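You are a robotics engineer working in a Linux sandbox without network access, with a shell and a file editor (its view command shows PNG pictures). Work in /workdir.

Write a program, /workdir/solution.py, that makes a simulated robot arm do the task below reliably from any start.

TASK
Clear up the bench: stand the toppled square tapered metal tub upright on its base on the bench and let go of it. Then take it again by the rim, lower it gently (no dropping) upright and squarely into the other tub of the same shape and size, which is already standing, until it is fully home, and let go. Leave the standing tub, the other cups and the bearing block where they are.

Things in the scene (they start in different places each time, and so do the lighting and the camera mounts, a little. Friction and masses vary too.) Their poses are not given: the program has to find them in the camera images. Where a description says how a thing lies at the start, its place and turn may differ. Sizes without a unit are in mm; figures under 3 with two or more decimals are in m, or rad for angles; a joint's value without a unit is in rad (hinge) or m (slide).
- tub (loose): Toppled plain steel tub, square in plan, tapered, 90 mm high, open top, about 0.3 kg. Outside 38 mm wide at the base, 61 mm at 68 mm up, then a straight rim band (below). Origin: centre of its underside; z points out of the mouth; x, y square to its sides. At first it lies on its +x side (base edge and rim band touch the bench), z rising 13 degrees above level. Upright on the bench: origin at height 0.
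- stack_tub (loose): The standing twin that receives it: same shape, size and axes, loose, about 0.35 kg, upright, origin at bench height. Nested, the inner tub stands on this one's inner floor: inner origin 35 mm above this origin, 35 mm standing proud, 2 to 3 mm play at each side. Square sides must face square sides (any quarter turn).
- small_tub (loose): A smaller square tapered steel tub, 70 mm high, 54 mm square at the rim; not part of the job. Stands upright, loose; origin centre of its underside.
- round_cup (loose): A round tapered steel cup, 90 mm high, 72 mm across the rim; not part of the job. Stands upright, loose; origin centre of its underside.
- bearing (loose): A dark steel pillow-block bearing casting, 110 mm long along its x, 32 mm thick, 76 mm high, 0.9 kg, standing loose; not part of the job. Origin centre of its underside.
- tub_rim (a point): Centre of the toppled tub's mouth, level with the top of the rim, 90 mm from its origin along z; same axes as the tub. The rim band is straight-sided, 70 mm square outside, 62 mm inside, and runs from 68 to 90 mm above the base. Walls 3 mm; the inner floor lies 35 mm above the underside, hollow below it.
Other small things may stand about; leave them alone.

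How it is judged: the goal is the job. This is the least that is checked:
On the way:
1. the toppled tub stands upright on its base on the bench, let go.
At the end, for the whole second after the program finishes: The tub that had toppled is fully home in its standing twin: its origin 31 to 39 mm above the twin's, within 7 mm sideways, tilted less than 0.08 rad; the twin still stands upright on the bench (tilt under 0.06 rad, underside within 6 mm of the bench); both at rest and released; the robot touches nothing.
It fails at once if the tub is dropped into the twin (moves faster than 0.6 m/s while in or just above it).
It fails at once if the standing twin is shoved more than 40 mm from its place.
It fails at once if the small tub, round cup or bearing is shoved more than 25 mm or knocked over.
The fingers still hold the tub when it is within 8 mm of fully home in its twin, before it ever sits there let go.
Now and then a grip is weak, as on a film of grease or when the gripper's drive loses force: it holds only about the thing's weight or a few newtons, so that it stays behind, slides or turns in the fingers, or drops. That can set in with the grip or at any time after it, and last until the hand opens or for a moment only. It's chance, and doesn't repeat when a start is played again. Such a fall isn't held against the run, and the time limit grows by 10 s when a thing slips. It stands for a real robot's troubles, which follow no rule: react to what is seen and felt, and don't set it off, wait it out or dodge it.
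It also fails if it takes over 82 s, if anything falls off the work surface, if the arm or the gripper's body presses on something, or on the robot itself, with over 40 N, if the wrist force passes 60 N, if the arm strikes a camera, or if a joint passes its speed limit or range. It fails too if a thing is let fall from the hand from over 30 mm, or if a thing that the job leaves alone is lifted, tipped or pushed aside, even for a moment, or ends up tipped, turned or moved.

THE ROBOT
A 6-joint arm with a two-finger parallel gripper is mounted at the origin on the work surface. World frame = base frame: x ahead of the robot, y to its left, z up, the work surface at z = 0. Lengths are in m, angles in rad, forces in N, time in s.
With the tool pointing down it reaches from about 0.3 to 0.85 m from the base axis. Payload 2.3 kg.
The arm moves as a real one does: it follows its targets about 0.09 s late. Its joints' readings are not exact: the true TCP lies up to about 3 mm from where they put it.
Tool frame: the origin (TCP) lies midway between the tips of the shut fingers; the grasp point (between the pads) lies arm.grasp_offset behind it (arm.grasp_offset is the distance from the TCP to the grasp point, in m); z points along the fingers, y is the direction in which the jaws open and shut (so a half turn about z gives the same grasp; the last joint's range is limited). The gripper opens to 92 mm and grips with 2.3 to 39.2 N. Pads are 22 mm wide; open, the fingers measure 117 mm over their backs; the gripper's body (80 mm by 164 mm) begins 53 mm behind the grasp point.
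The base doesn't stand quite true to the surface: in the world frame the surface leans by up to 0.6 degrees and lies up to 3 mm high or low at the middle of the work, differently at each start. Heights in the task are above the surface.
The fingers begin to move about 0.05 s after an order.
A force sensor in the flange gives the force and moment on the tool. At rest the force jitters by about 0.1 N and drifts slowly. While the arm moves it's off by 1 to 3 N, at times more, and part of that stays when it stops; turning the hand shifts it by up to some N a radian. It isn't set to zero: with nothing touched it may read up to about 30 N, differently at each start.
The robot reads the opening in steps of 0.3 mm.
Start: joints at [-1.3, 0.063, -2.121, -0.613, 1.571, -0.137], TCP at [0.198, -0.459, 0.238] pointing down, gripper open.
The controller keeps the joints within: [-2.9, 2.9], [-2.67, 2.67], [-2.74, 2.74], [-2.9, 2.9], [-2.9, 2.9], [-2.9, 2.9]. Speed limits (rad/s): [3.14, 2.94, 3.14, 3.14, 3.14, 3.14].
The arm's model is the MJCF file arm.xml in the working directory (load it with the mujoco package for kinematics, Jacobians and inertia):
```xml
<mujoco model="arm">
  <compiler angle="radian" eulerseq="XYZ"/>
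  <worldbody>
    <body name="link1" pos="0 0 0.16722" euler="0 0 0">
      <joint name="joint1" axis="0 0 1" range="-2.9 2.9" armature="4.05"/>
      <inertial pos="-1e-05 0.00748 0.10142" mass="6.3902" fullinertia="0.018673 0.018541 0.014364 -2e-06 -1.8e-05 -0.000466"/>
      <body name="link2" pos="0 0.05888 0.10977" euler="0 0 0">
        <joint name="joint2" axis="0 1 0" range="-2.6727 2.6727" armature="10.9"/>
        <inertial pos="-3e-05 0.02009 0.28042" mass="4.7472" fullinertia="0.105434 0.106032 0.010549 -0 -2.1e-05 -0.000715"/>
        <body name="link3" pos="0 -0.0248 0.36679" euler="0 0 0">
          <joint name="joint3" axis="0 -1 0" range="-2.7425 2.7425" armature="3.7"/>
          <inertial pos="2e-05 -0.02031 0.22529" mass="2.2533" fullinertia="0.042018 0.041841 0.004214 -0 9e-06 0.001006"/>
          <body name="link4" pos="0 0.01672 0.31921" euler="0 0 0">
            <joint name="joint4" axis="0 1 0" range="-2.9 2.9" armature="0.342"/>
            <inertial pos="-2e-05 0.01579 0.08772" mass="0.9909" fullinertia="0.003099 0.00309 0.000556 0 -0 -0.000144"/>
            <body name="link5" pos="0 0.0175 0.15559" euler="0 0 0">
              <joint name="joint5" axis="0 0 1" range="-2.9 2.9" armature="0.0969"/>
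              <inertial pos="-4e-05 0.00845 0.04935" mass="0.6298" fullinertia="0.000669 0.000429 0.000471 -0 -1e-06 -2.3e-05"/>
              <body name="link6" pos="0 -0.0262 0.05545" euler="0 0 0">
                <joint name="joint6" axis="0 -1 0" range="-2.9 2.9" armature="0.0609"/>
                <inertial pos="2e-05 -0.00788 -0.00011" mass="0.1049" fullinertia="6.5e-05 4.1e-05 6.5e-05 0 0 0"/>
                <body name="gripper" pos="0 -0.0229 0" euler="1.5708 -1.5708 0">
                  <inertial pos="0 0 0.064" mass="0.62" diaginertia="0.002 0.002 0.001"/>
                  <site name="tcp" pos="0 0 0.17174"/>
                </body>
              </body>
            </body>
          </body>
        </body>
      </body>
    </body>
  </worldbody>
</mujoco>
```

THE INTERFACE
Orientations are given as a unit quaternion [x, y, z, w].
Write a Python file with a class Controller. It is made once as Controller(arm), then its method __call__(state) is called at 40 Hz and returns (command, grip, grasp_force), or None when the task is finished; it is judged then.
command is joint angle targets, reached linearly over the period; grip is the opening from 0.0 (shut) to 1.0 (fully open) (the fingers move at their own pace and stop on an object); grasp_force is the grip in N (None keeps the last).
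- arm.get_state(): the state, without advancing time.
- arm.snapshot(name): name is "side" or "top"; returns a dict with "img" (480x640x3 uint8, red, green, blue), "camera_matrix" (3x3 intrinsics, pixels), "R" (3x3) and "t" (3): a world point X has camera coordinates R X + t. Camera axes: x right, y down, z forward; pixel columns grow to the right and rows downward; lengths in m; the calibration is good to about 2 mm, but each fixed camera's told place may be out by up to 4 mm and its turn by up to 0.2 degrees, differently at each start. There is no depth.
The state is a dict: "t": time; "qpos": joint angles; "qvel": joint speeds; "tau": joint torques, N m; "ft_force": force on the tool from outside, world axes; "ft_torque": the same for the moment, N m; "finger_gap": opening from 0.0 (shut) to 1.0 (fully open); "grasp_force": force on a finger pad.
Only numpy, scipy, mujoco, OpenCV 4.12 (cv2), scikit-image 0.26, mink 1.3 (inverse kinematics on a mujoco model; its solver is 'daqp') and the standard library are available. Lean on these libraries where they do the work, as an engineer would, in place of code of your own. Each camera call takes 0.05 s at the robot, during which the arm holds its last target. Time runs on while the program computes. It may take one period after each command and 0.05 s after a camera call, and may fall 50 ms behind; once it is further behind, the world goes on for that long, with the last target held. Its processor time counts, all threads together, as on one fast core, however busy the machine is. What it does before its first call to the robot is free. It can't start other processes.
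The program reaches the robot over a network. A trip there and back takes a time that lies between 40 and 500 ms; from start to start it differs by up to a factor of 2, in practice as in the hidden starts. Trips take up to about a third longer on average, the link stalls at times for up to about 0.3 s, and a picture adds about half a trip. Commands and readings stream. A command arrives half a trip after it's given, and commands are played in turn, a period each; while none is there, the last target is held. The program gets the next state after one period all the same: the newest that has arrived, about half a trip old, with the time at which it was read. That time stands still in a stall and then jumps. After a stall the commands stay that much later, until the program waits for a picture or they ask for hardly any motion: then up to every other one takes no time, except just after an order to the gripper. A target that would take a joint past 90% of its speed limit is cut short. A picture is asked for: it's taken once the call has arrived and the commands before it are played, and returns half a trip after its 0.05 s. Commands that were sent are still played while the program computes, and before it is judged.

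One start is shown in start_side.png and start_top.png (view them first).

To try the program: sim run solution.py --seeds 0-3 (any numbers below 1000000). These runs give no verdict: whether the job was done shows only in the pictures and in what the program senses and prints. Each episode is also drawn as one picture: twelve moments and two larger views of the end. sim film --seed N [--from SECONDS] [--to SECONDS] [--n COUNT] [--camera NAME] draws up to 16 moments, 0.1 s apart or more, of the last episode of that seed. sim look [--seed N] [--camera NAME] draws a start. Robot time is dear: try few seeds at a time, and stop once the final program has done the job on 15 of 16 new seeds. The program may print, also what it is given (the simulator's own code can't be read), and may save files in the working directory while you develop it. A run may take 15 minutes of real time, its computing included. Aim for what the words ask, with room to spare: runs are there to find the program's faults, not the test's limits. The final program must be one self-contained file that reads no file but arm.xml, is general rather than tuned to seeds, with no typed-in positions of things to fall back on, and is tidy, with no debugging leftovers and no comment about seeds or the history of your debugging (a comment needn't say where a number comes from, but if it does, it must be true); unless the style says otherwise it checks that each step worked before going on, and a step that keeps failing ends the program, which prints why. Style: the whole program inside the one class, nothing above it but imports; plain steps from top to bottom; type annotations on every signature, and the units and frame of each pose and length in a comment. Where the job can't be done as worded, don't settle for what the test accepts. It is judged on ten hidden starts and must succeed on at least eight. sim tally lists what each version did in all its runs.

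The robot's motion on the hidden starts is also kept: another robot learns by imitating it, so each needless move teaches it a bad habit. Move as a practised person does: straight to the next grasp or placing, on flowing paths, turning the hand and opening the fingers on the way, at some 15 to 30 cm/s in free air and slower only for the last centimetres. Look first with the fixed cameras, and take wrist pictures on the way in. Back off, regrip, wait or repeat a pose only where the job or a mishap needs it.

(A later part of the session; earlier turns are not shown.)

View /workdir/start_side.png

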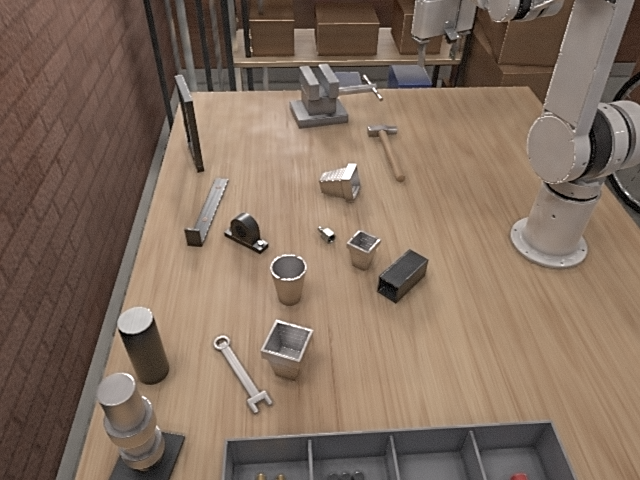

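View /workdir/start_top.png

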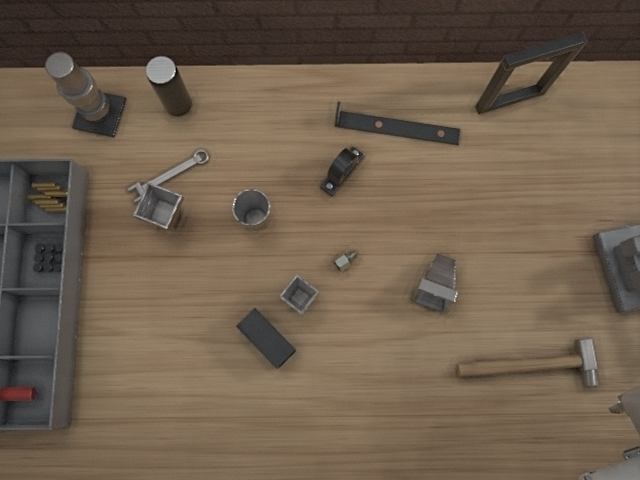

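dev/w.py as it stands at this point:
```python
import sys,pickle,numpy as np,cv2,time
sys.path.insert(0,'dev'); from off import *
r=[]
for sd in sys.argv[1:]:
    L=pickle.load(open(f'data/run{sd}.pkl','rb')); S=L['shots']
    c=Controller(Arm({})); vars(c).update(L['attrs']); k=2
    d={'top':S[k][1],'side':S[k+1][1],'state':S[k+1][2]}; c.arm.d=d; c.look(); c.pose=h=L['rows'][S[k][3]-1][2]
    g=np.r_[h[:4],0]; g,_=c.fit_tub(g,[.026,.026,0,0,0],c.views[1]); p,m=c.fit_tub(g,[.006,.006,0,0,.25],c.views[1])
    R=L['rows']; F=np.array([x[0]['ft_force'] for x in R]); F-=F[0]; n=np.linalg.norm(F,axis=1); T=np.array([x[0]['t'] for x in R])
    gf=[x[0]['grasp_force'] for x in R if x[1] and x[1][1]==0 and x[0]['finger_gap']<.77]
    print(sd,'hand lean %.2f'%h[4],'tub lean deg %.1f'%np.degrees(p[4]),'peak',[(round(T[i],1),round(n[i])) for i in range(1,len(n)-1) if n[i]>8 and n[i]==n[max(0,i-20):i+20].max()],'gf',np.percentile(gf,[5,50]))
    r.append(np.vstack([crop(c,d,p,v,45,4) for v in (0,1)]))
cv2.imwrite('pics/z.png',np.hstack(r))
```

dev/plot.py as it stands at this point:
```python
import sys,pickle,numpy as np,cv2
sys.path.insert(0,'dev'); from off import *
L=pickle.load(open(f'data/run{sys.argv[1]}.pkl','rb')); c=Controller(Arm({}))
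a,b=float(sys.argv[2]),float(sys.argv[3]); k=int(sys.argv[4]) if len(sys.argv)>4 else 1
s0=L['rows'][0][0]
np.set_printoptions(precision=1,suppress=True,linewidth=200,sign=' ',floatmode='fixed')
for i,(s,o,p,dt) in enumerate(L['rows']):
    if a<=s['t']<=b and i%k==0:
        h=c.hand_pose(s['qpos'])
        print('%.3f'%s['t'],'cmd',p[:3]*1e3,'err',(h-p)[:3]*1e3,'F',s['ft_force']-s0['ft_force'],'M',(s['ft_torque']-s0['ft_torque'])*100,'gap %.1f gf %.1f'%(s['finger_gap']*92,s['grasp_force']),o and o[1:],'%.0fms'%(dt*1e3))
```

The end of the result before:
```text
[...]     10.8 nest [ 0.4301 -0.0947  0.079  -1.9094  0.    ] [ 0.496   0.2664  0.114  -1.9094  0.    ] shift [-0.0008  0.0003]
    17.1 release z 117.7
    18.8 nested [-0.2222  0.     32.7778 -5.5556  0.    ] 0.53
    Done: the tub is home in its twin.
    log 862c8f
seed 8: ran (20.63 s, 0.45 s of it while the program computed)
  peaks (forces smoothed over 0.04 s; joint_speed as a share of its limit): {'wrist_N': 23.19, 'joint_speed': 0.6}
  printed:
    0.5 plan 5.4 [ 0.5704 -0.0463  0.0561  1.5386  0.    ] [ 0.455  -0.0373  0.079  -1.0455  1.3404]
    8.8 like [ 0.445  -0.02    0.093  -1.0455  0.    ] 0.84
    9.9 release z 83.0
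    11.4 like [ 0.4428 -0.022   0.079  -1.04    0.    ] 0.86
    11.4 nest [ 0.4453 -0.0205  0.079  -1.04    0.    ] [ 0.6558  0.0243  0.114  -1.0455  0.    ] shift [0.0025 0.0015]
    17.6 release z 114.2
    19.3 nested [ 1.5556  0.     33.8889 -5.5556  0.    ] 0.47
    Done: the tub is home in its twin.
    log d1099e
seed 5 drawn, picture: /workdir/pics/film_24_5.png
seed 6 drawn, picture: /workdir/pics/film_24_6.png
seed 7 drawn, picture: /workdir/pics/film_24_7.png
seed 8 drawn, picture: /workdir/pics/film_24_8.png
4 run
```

```bash
cd /workdir; sim film --seed 8 --from 2.5 --to 13 --n 16; python dev/w.py 5 6 7 8; python dev/plot.py 6 13.5 15.5 2
cat > dev/moved.py <<'E'
# displacement of everything between the first and last side/top pictures
import sys,pickle,numpy as np,cv2
o=[]
for sd in sys.argv[1:]:
    S=pickle.load(open(f'data/run{sd}.pkl','rb'))['shots']
    a,b=[cv2.cvtColor(x[1]['img'],cv2.COLOR_RGB2GRAY)[130:420,170:490] for x in (S[1],S[-1])]
    o.append(cv2.resize(np.dstack([a,a,b]),None,fx=2,fy=2,interpolation=cv2.INTER_CUBIC))
while len(o)%3: o.append(o[0]*0)
cv2.imwrite('pics/c.png',np.vstack([np.hstack(o[i:i+3]) for i in range(0,len(o),3)]))
E
python dev/moved.py 0 1 2 3 4 5 6 7 8
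```

View /workdir/pics/c.png

```text
picture: /workdir/pics/part_0_8.png
5 hand lean 1.06 tub lean deg 1.9 peak [(np.float64(6.0), 11), (np.float64(8.0), 34), (np.float64(8.7), 11), (np.float64(10.0), 10), (np.float64(15.6), 18)] gf [20.977 20.983]
6 hand lean 0.92 tub lean deg 0.0 peak [(np.float64(8.4), 18), (np.float64(15.3), 11)] gf [20.975 21.   ]
7 hand lean 1.06 tub lean deg 1.3 peak [(np.float64(4.4), 10), (np.float64(9.4), 26), (np.float64(17.3), 17)] gf [20.946 20.974]
8 hand lean 1.34 tub lean deg 0.0 peak [(np.float64(3.8), 18), (np.float64(5.3), 18), (np.float64(5.8), 18), (np.float64(6.4), 17), (np.float64(8.3), 11), (np.float64(10.0), 19), (np.float64(17.8), 11)] gf [20.992 20.994]
13.500 cmd [ 699.2   51.0  127.7] err [-0.3 -0.9  2.3] F [ 2.5 -2.5 -4.4] M [-2.4 -8.7 45.1] gap 69.9 gf 21.0 (0.0, 21.0) 1ms
13.542 cmd [ 699.2   51.0  127.0] err [-0.2 -0.9  1.5] F [ 2.6 -2.9 -4.0] M [-1.7 -7.6 45.3] gap 69.9 gf 21.0 (0.0, 21.0) 0ms
13.600 cmd [ 699.2   51.0  126.4] err [ 0.1 -0.9  2.0] F [ 2.7 -2.9 -3.6] M [-1.7 -6.9 45.0] gap 69.9 gf 21.0 (0.0, 21.0) 0ms
13.642 cmd [ 699.2   51.0  125.7] err [ 0.3 -0.9  3.0] F [ 3.2 -3.1 -3.5] M [-1.8 -8.0 45.7] gap 69.9 gf 21.0 (0.0, 21.0) 0ms
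13.700 cmd [ 699.2   51.0  125.4] err [ 0.5 -0.9  3.8] F [ 2.6 -3.1 -3.6] M [-3.3 -8.5 45.4] gap 69.9 gf 21.0 (0.0, 21.0) 1ms
13.742 cmd [ 699.2   51.0  125.4] err [ 0.7 -0.9  4.0] F [ 3.2 -3.1 -3.4] M [ -1.7 -10.2  44.0] gap 69.9 gf 21.0 (0.0, 21.0) 2ms
13.792 cmd [ 699.2   51.0  125.4] err [ 0.9 -0.7  4.2] F [ 2.9 -3.3 -3.0] M [-1.8 -8.2 45.5] gap 69.9 gf 21.0 (0.0, 21.0) 0ms
13.850 cmd [ 699.2   51.0  125.4] err [ 1.0 -0.5  3.9] F [ 3.0 -3.1 -3.0] M [-2.4 -8.8 45.0] gap 69.9 gf 21.0 (0.0, 21.0) 0ms
13.892 cmd [ 699.2   51.0  124.8] err [ 0.9 -0.4  3.9] F [ 3.2 -3.2 -3.1] M [-2.9 -9.6 45.5] gap 69.9 gf 21.0 (0.0, 21.0) 2ms
13.950 cmd [ 699.2   51.0  124.1] err [ 0.5 -0.3  3.1] F [ 2.6 -2.9 -3.6] M [-0.9 -7.2 46.2] gap 69.9 gf 21.0 (0.0, 21.0) 0ms
14.000 cmd [ 699.2   51.0  123.5] err [ 0.2 -0.2  2.7] F [ 2.5 -2.6 -4.2] M [-1.4 -9.1 44.3] gap 69.9 gf 21.0 (0.0, 21.0) 2ms
14.050 cmd [ 699.2   51.0  122.8] err [-0.0 -0.1  2.7] F [ 2.9 -2.8 -3.7] M [-2.3 -7.1 44.6] gap 69.9 gf 21.0 (0.0, 21.0) 0ms
14.092 cmd [ 699.2   51.0  122.2] err [-0.1 -0.1  3.3] F [ 2.9 -2.6 -3.7] M [-1.5 -7.5 44.0] gap 69.9 gf 21.0 (0.0, 21.0) 0ms
14.142 cmd [ 699.2   51.0  121.5] err [ 0.1 -0.0  3.9] F [ 2.9 -2.9 -3.3] M [-1.1 -8.7 43.9] gap 69.9 gf 21.0 (0.0, 21.0) 1ms
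14.200 cmd [ 699.2   51.0  121.2] err [ 0.3 -0.0  4.0] F [ 3.1 -2.5 -2.9] M [ -2.0 -10.8  44.7] gap 69.9 gf 21.0 (0.0, 21.0) 0ms
14.250 cmd [ 699.2   51.0  120.5] err [ 0.3 -0.0  3.9] F [ 2.9 -3.0 -3.3] M [-2.8 -9.2 43.7] gap 69.9 gf 21.0 (0.0, 21.0) 0ms
14.292 cmd [ 699.2   51.0  119.9] err [ 0.2 -0.0  3.8] F [ 2.9 -2.6 -3.0] M [-1.6 -9.2 44.0] gap 69.9 gf 21.0 (0.0, 21.0) 0ms
14.350 cmd [ 699.2   51.0  119.2] err [ 0.0 -0.0  3.3] F [ 3.0 -2.7 -3.1] M [-0.4 -9.9 42.6] gap 69.9 gf 21.0 (0.0, 21.0) 0ms
14.392 cmd [ 699.2   51.0  118.6] err [-0.1 -0.0  3.2] F [ 2.7 -2.7 -3.2] M [-0.9 -9.1 43.2] gap 69.9 gf 21.0 (0.0, 21.0) 0ms
14.450 cmd [ 699.2   51.0  117.9] err [-0.2  0.0  3.0] F [ 2.5 -2.1 -3.5] M [-0.4 -7.6 44.7] gap 69.9 gf 21.0 (0.0, 21.0) 0ms
14.492 cmd [ 699.2   51.0  117.3] err [-0.1  0.0  3.3] F [ 3.0 -2.7 -2.8] M [-0.9 -7.4 44.3] gap 69.9 gf 21.0 (0.0, 21.0) 0ms
14.542 cmd [ 699.2   51.0  116.6] err [-0.0 -0.0  3.5] F [ 2.8 -2.7 -3.2] M [-1.0 -7.9 44.7] gap 69.9 gf 21.0 (0.0, 21.0) 0ms
14.592 cmd [ 699.2   51.0  116.0] err [ 0.1 -0.0  3.7] F [ 2.9 -2.5 -2.9] M [ 0.5 -8.3 45.4] gap 69.9 gf 21.0 (0.0, 21.0) 2ms
14.642 cmd [ 699.2   51.0  115.3] err [ 0.1 -0.0  3.7] F [ 2.9 -2.8 -3.3] M [-0.4 -8.4 45.3] gap 69.9 gf 21.0 (0.0, 21.0) 2ms
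14.692 cmd [ 699.2   51.0  114.7] err [ 0.0 -0.0  3.7] F [ 3.1 -3.0 -3.0] M [-1.4 -8.0 43.9] gap 69.9 gf 21.0 (0.0, 21.0) 0ms
14.742 cmd [ 699.2   51.0  114.0] err [ 0.0 -0.0  3.6] F [ 2.7 -3.0 -2.9] M [-0.6 -7.4 44.9] gap 69.9 gf 21.0 (0.0, 21.0) 0ms
14.800 cmd [ 699.2   51.0  113.4] err [-0.0  0.0  3.4] F [ 2.8 -2.8 -3.1] M [-1.8 -8.1 44.7] gap 69.9 gf 21.0 (0.0, 21.0) 0ms
14.842 cmd [ 699.2   51.0  112.7] err [-0.0 -0.0  3.5] F [ 2.8 -2.7 -3.2] M [-0.7 -8.4 43.3] gap 69.9 gf 21.0 (0.0, 21.0) 0ms
14.892 cmd [ 699.2   51.0  112.1] err [-0.0 -0.0  3.5] F [ 2.6 -2.4 -2.8] M [ 0.6 -7.2 43.7] gap 69.9 gf 21.0 (0.0, 21.0) 0ms
14.950 cmd [ 699.2   51.0  111.4] err [-0.0 -0.0  3.4] F [ 2.7 -2.9 -3.3] M [-1.2 -7.6 43.7] gap 69.9 gf 21.0 (0.0, 21.0) 0ms
15.000 cmd [ 699.2   51.0  110.8] err [-0.0 -0.0  3.4] F [ 2.6 -2.8 -3.1] M [-1.0 -9.1 43.6] gap 69.9 gf 21.0 (0.0, 21.0) 1ms
15.042 cmd [ 699.2   51.0  110.1] err [ 0.0  0.0  3.6] F [ 2.5 -2.9 -2.4] M [-0.6 -4.3 43.6] gap 69.9 gf 21.0 (0.0, 21.0) 0ms
15.100 cmd [ 699.2   51.0  113.6] err [ 0.4 -0.0 -0.0] F [ 1.9 -2.5  2.7] M [  2.1  31.6  44.4] gap 69.9 gf 21.0 (1.0, 21.0) 0ms
15.142 cmd [ 699.2   51.0  113.6] err [ 0.7  0.0 -0.0] F [ 1.9 -2.6  4.6] M [  3.3  40.1  44.3] gap 69.9 gf 21.0 (1.0, 21.0) 0ms
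15.192 cmd [ 699.2   51.0  113.6] err [ 1.0  0.0 -0.1] F [ 1.1 -2.7  7.3] M [  5.3  61.2  45.2] gap 69.9 gf 21.0 (1.0, 21.0) 0ms
15.242 cmd [ 699.2   51.0  113.6] err [ 1.3 -0.0 -0.1] F [ 0.4 -2.5 10.0] M [  5.9  77.1  44.8] gap 69.9 gf 21.0 (1.0, 21.0) 0ms
15.292 cmd [ 699.2   51.0  113.6] err [ 1.5 -0.0 -0.1] F [ 0.4 -2.8 10.6] M [  3.9  74.1  45.4] gap 69.9 gf 21.0 (1.0, 21.0) 1ms
15.350 cmd [ 699.2   51.0  113.6] err [ 1.0 -0.0 -0.2] F [ 2.8 -2.8  0.3] M [ 0.1 -9.1 43.9] gap 72.1 gf 0.0 (1.0, 21.0) 0ms
15.400 cmd [ 699.2   51.0  113.6] err [ 0.5  0.0 -0.1] F [ 3.2 -2.4  0.0] M [-1.1 -8.3 43.2] gap 77.3 gf 0.0 (1.0, 21.0) 15ms
15.450 cmd [ 699.2   51.0  114.1] err [ 0.4  0.0 -0.5] F [ 3.0 -2.6  0.2] M [ -2.0 -10.7  43.9] gap 83.4 gf 0.0 (1.0, 21.0) 0ms
15.492 cmd [ 699.2   51.0  115.6] err [ 0.4 -0.0 -2.0] F [ 3.2 -2.7  0.2] M [-1.3 -9.8 43.1] gap 88.2 gf 0.0 (1.0, 21.0) 0ms
```

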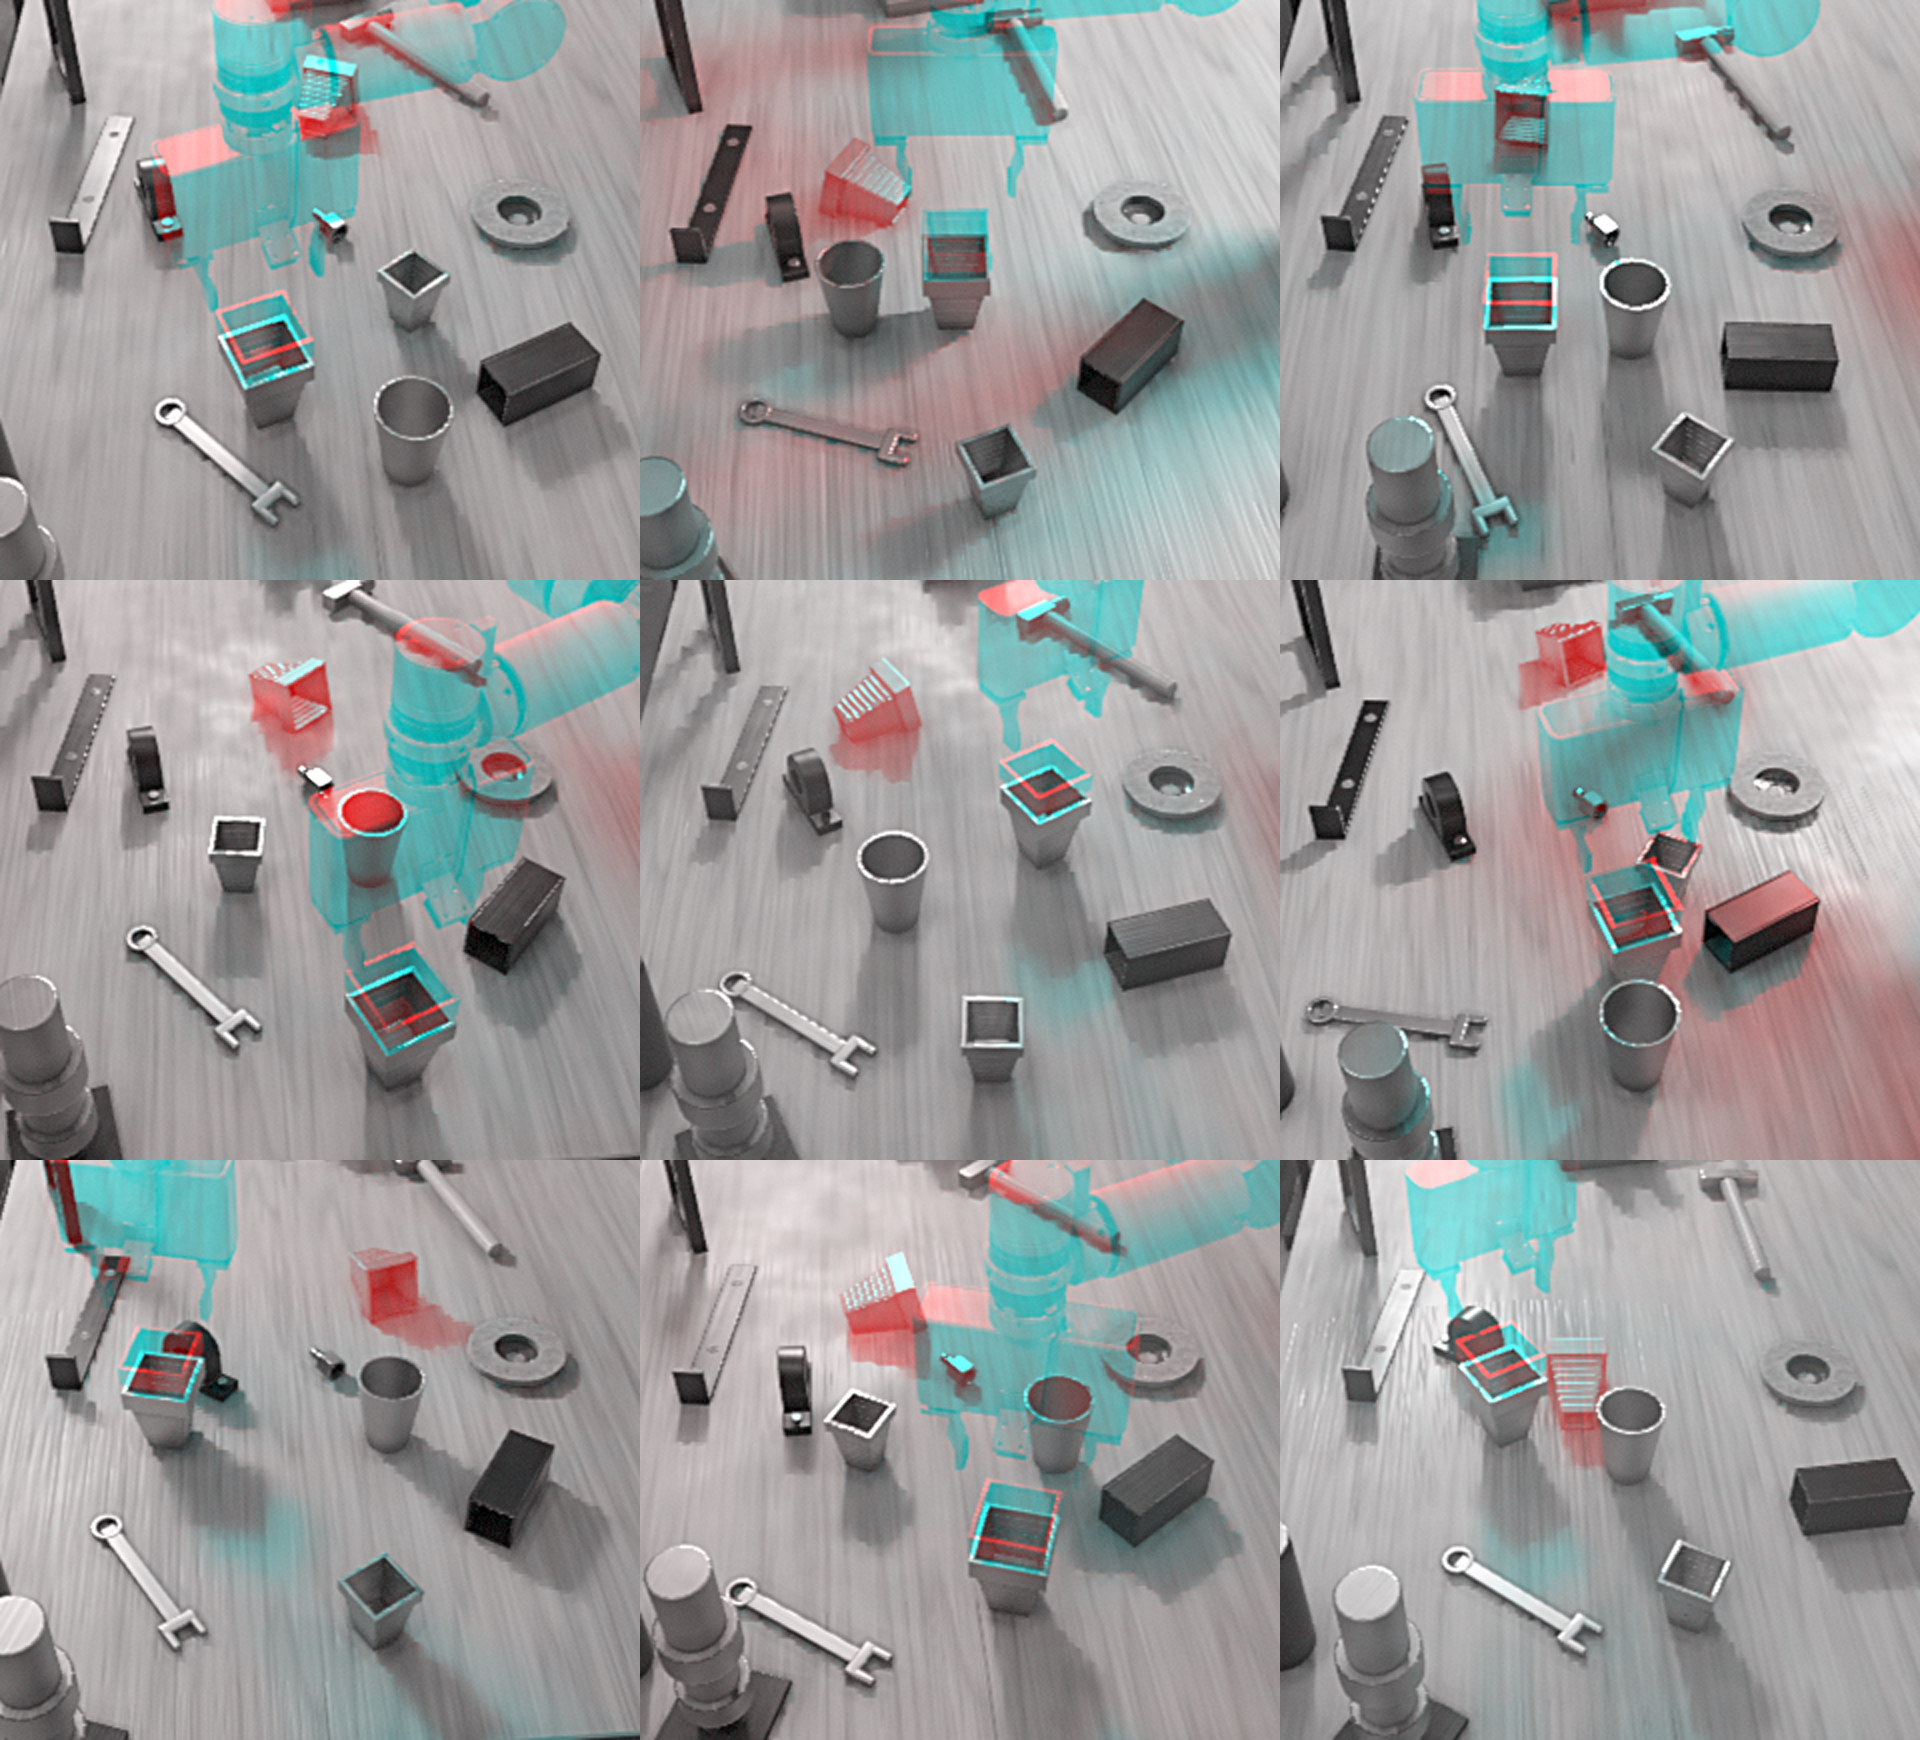

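View /workdir/pics/part_0_8.png

```bash
cd /workdir; python dev/plot.py 8 3 9 6
```

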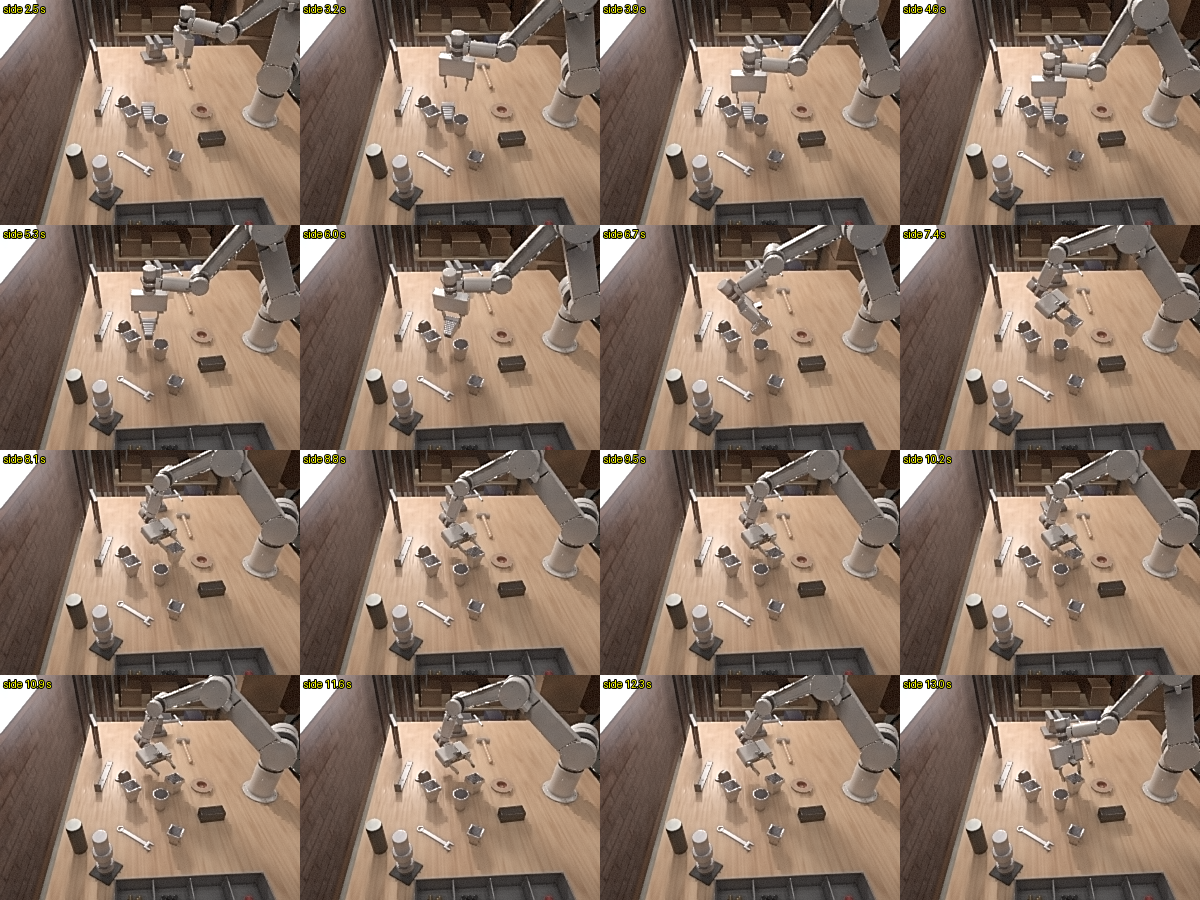

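```text
3.083 cmd [548.9 -70.2 136.9] err [-35.2 -36.5  10.2] F [ 12.8   5.1   0.4] M [-31.8  24.5  -3.5] gap 92.0 gf 0.0 (1.0, 36.0) 0ms
3.233 cmd [561.0 -56.7 133.0] err [-25.0 -25.5   7.1] F [12.8  9.9 -1.1] M [-35.6  24.1  -0.4] gap 92.0 gf 0.0 (1.0, 36.0) 0ms
3.383 cmd [567.7 -49.3 125.2] err [-14.9 -15.2  10.3] F [13.1 10.3 -0.2] M [-37.1  21.8   0.5] gap 92.0 gf 0.0 (1.0, 36.0) 0ms
3.533 cmd [570.2 -46.6 105.9] err [-6.9 -6.4 25.8] F [11.8 11.9 -0.5] M [-38.9  19.4   2.5] gap 92.0 gf 0.0 (1.0, 36.0) 0ms
3.683 cmd [570.4 -46.3  81.1] err [-1.0 -1.5 41.2] F [ 12.9  11.7   0.9] M [-40.4  20.5   2.4] gap 92.0 gf 0.0 (1.0, 36.0) 0ms
3.833 cmd [570.4 -46.3  62.2] err [ 1.1 -0.2 38.0] F [ 13.6  11.1   0.6] M [-41.5  19.7   2.4] gap 92.0 gf 0.0 (1.0, 36.0) 0ms
3.983 cmd [570.4 -46.3  56.1] err [-0.3  0.1 17.5] F [12.3 11.6 -0.5] M [-41.0  21.4   3.3] gap 92.0 gf 0.0 (1.0, 36.0) 0ms
4.133 cmd [570.4 -46.3  56.1] err [-1.5  0.3  0.3] F [11.9 11.6 -0.8] M [-40.9  20.9   2.3] gap 92.0 gf 0.0 (0.0, 36.0) 0ms
4.283 cmd [570.4 -46.3  56.1] err [-0.8  0.2 -1.0] F [12.6 11.8 -0.3] M [-41.1  21.2   1.6] gap 90.4 gf 0.0 (0.0, 36.0) 1ms
4.433 cmd [570.4 -46.3  56.1] err [ 0.1  0.0  1.1] F [ 12.2  11.2   0.0] M [-41.7  21.1   1.6] gap 73.4 gf 0.0 (0.0, 36.0) 0ms
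4.583 cmd [570.4 -46.3  56.6] err [ 0.2 -0.0  0.7] F [ 11.5  11.8   0.1] M [-34.8  40.0   3.9] gap 69.9 gf 36.0 (0.0, 36.0) 0ms
4.733 cmd [570.4 -46.3  65.7] err [ 0.5 -0.1 -8.5] F [ 10.7  11.6   4.2] M [-32.4  66.3   5.0] gap 69.9 gf 36.0 (0.0, 36.0) 0ms
4.883 cmd [570.4 -46.3  87.0] err [ -0.0   0.1 -29.6] F [12.6 11.3 -3.1] M [-46.9  18.3   2.1] gap 69.9 gf 36.0 (0.0, 36.0) 0ms
5.033 cmd [570.3 -46.3 111.3] err [ -0.9   0.3 -42.8] F [11.8 11.3 -3.6] M [-47.9  19.4   3.6] gap 69.9 gf 36.0 (0.0, 36.0) 0ms
5.183 cmd [569.4 -46.2 126.8] err [ -0.1   0.2 -33.1] F [11.1 11.0 -3.8] M [-47.3  21.2   2.1] gap 69.9 gf 36.0 (0.0, 36.0) 0ms
5.333 cmd [567.4 -46.0 130.0] err [  2.9  -0.5 -10.9] F [10.9 11.5 -3.0] M [-46.1  21.7   1.5] gap 69.9 gf 36.0 (0.0, 36.0) 0ms
5.483 cmd [564.0 -45.8 130.0] err [ 6.0 -1.0  1.7] F [11.9 10.7 -2.7] M [-43.9  21.9   2.6] gap 69.9 gf 36.0 (0.0, 36.0) 0ms
5.633 cmd [558.9 -45.4 130.0] err [ 8.4 -1.1  1.0] F [12.5 10.4 -2.4] M [-41.6  23.1   1.3] gap 69.9 gf 36.0 (0.0, 36.0) 0ms
5.783 cmd [552.3 -44.9 130.0] err [10.0 -1.2 -1.1] F [13.5 10.6 -3.4] M [-35.3  25.1  -0.9] gap 69.9 gf 36.0 (0.0, 36.0) 0ms
5.933 cmd [544.3 -44.2 130.0] err [11.0 -1.1 -2.4] F [13.7  9.1 -3.1] M [-25.7  24.6  -2.3] gap 69.9 gf 36.0 (0.0, 36.0) 0ms
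6.083 cmd [535.1 -43.5 130.0] err [12.4 -0.9 -2.9] F [13.3  7.5 -4.3] M [-15.2  19.0  -5.7] gap 69.9 gf 36.0 (0.0, 36.0) 0ms
6.233 cmd [525.1 -42.7 130.0] err [13.9 -0.6 -2.6] F [13.4  7.7 -4.2] M [-4.9 12.7 -8.8] gap 69.9 gf 36.0 (0.0, 36.0) 0ms
6.383 cmd [514.6 -41.9 130.0] err [15.5 -0.3 -0.9] F [13.9  5.8 -5.1] M [  1.2  -0.8 -11.5] gap 69.9 gf 36.0 (0.0, 36.0) 0ms
6.533 cmd [504.1 -41.1 130.0] err [ 17.1   0.7   0.6] F [12.6  2.6 -6.2] M [  5.1 -16.8 -12.3] gap 69.9 gf 36.0 (0.0, 36.0) 0ms
6.675 cmd [493.8 -40.3 130.0] err [ 18.5   0.7   0.7] F [12.1  2.4 -6.2] M [ -0.5 -34.2 -13.6] gap 69.9 gf 36.0 (0.0, 36.0) 0ms
6.833 cmd [484.3 -39.6 130.0] err [ 17.6   0.4   0.1] F [10.0 -0.6 -7.2] M [-12.9 -52.1 -12.9] gap 69.9 gf 36.0 (0.0, 36.0) 0ms
6.983 cmd [475.9 -38.9 130.0] err [16.2  0.1 -0.6] F [ 8.7 -1.3 -7.9] M [-31.4 -64.4 -11.3] gap 69.9 gf 36.0 (0.0, 36.0) 0ms
7.133 cmd [468.7 -38.4 130.0] err [14.0 -0.2 -1.0] F [ 7.0 -1.0 -7.8] M [-51.3 -69.3  -8.2] gap 69.9 gf 36.0 (0.0, 36.0) 0ms
7.283 cmd [463.1 -37.9 130.0] err [11.1 -0.3 -1.0] F [  5.1  -1.5 -10.4] M [-70.5 -69.8  -4.9] gap 69.9 gf 36.0 (0.0, 36.0) 0ms
7.433 cmd [459.1 -37.6 130.0] err [ 9.1 -0.6 -0.3] F [ 2.7 -1.1 -9.5] M [-85.7 -66.3  -3.6] gap 69.9 gf 36.0 (0.0, 36.0) 0ms
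7.583 cmd [456.6 -37.4 130.0] err [ 6.0 -0.4 -0.2] F [ 2.3 -0.7 -8.9] M [-97.4 -62.2  -1.8] gap 69.9 gf 36.0 (0.0, 36.0) 0ms
7.733 cmd [455.4 -37.3 126.9] err [ 3.4 -0.2  2.7] F [ 1.6 -0.1 -9.1] M [-105.1  -58.1    0.5] gap 69.9 gf 36.0 (0.0, 21.0) 0ms
7.883 cmd [455.0 -37.3 114.3] err [  1.3   0.1  15.0] F [ 1.4 -0.1 -9.7] M [-108.1  -52.7    1.0] gap 69.9 gf 21.0 (0.0, 21.0) 0ms
8.033 cmd [455.0 -37.3  99.6] err [ 0.6 -0.0 25.4] F [ 0.5  0.3 -8.7] M [-103.3  -51.6    0.1] gap 69.9 gf 21.0 (0.0, 21.0) 0ms
8.183 cmd [455.0 -37.3  93.2] err [  0.2   0.2  16.4] F [-0.5 -0.8 -9.4] M [-111.0  -54.8    0.0] gap 69.9 gf 21.0 (0.0, 21.0) 0ms
8.858 cmd [455.0 -37.3  92.0] err [-0.1  0.1  1.1] F [ 0.7  0.2 -9.1] M [-111.1  -54.5   -0.2] gap 69.9 gf 21.0 (0.0, 21.0) 0ms
```

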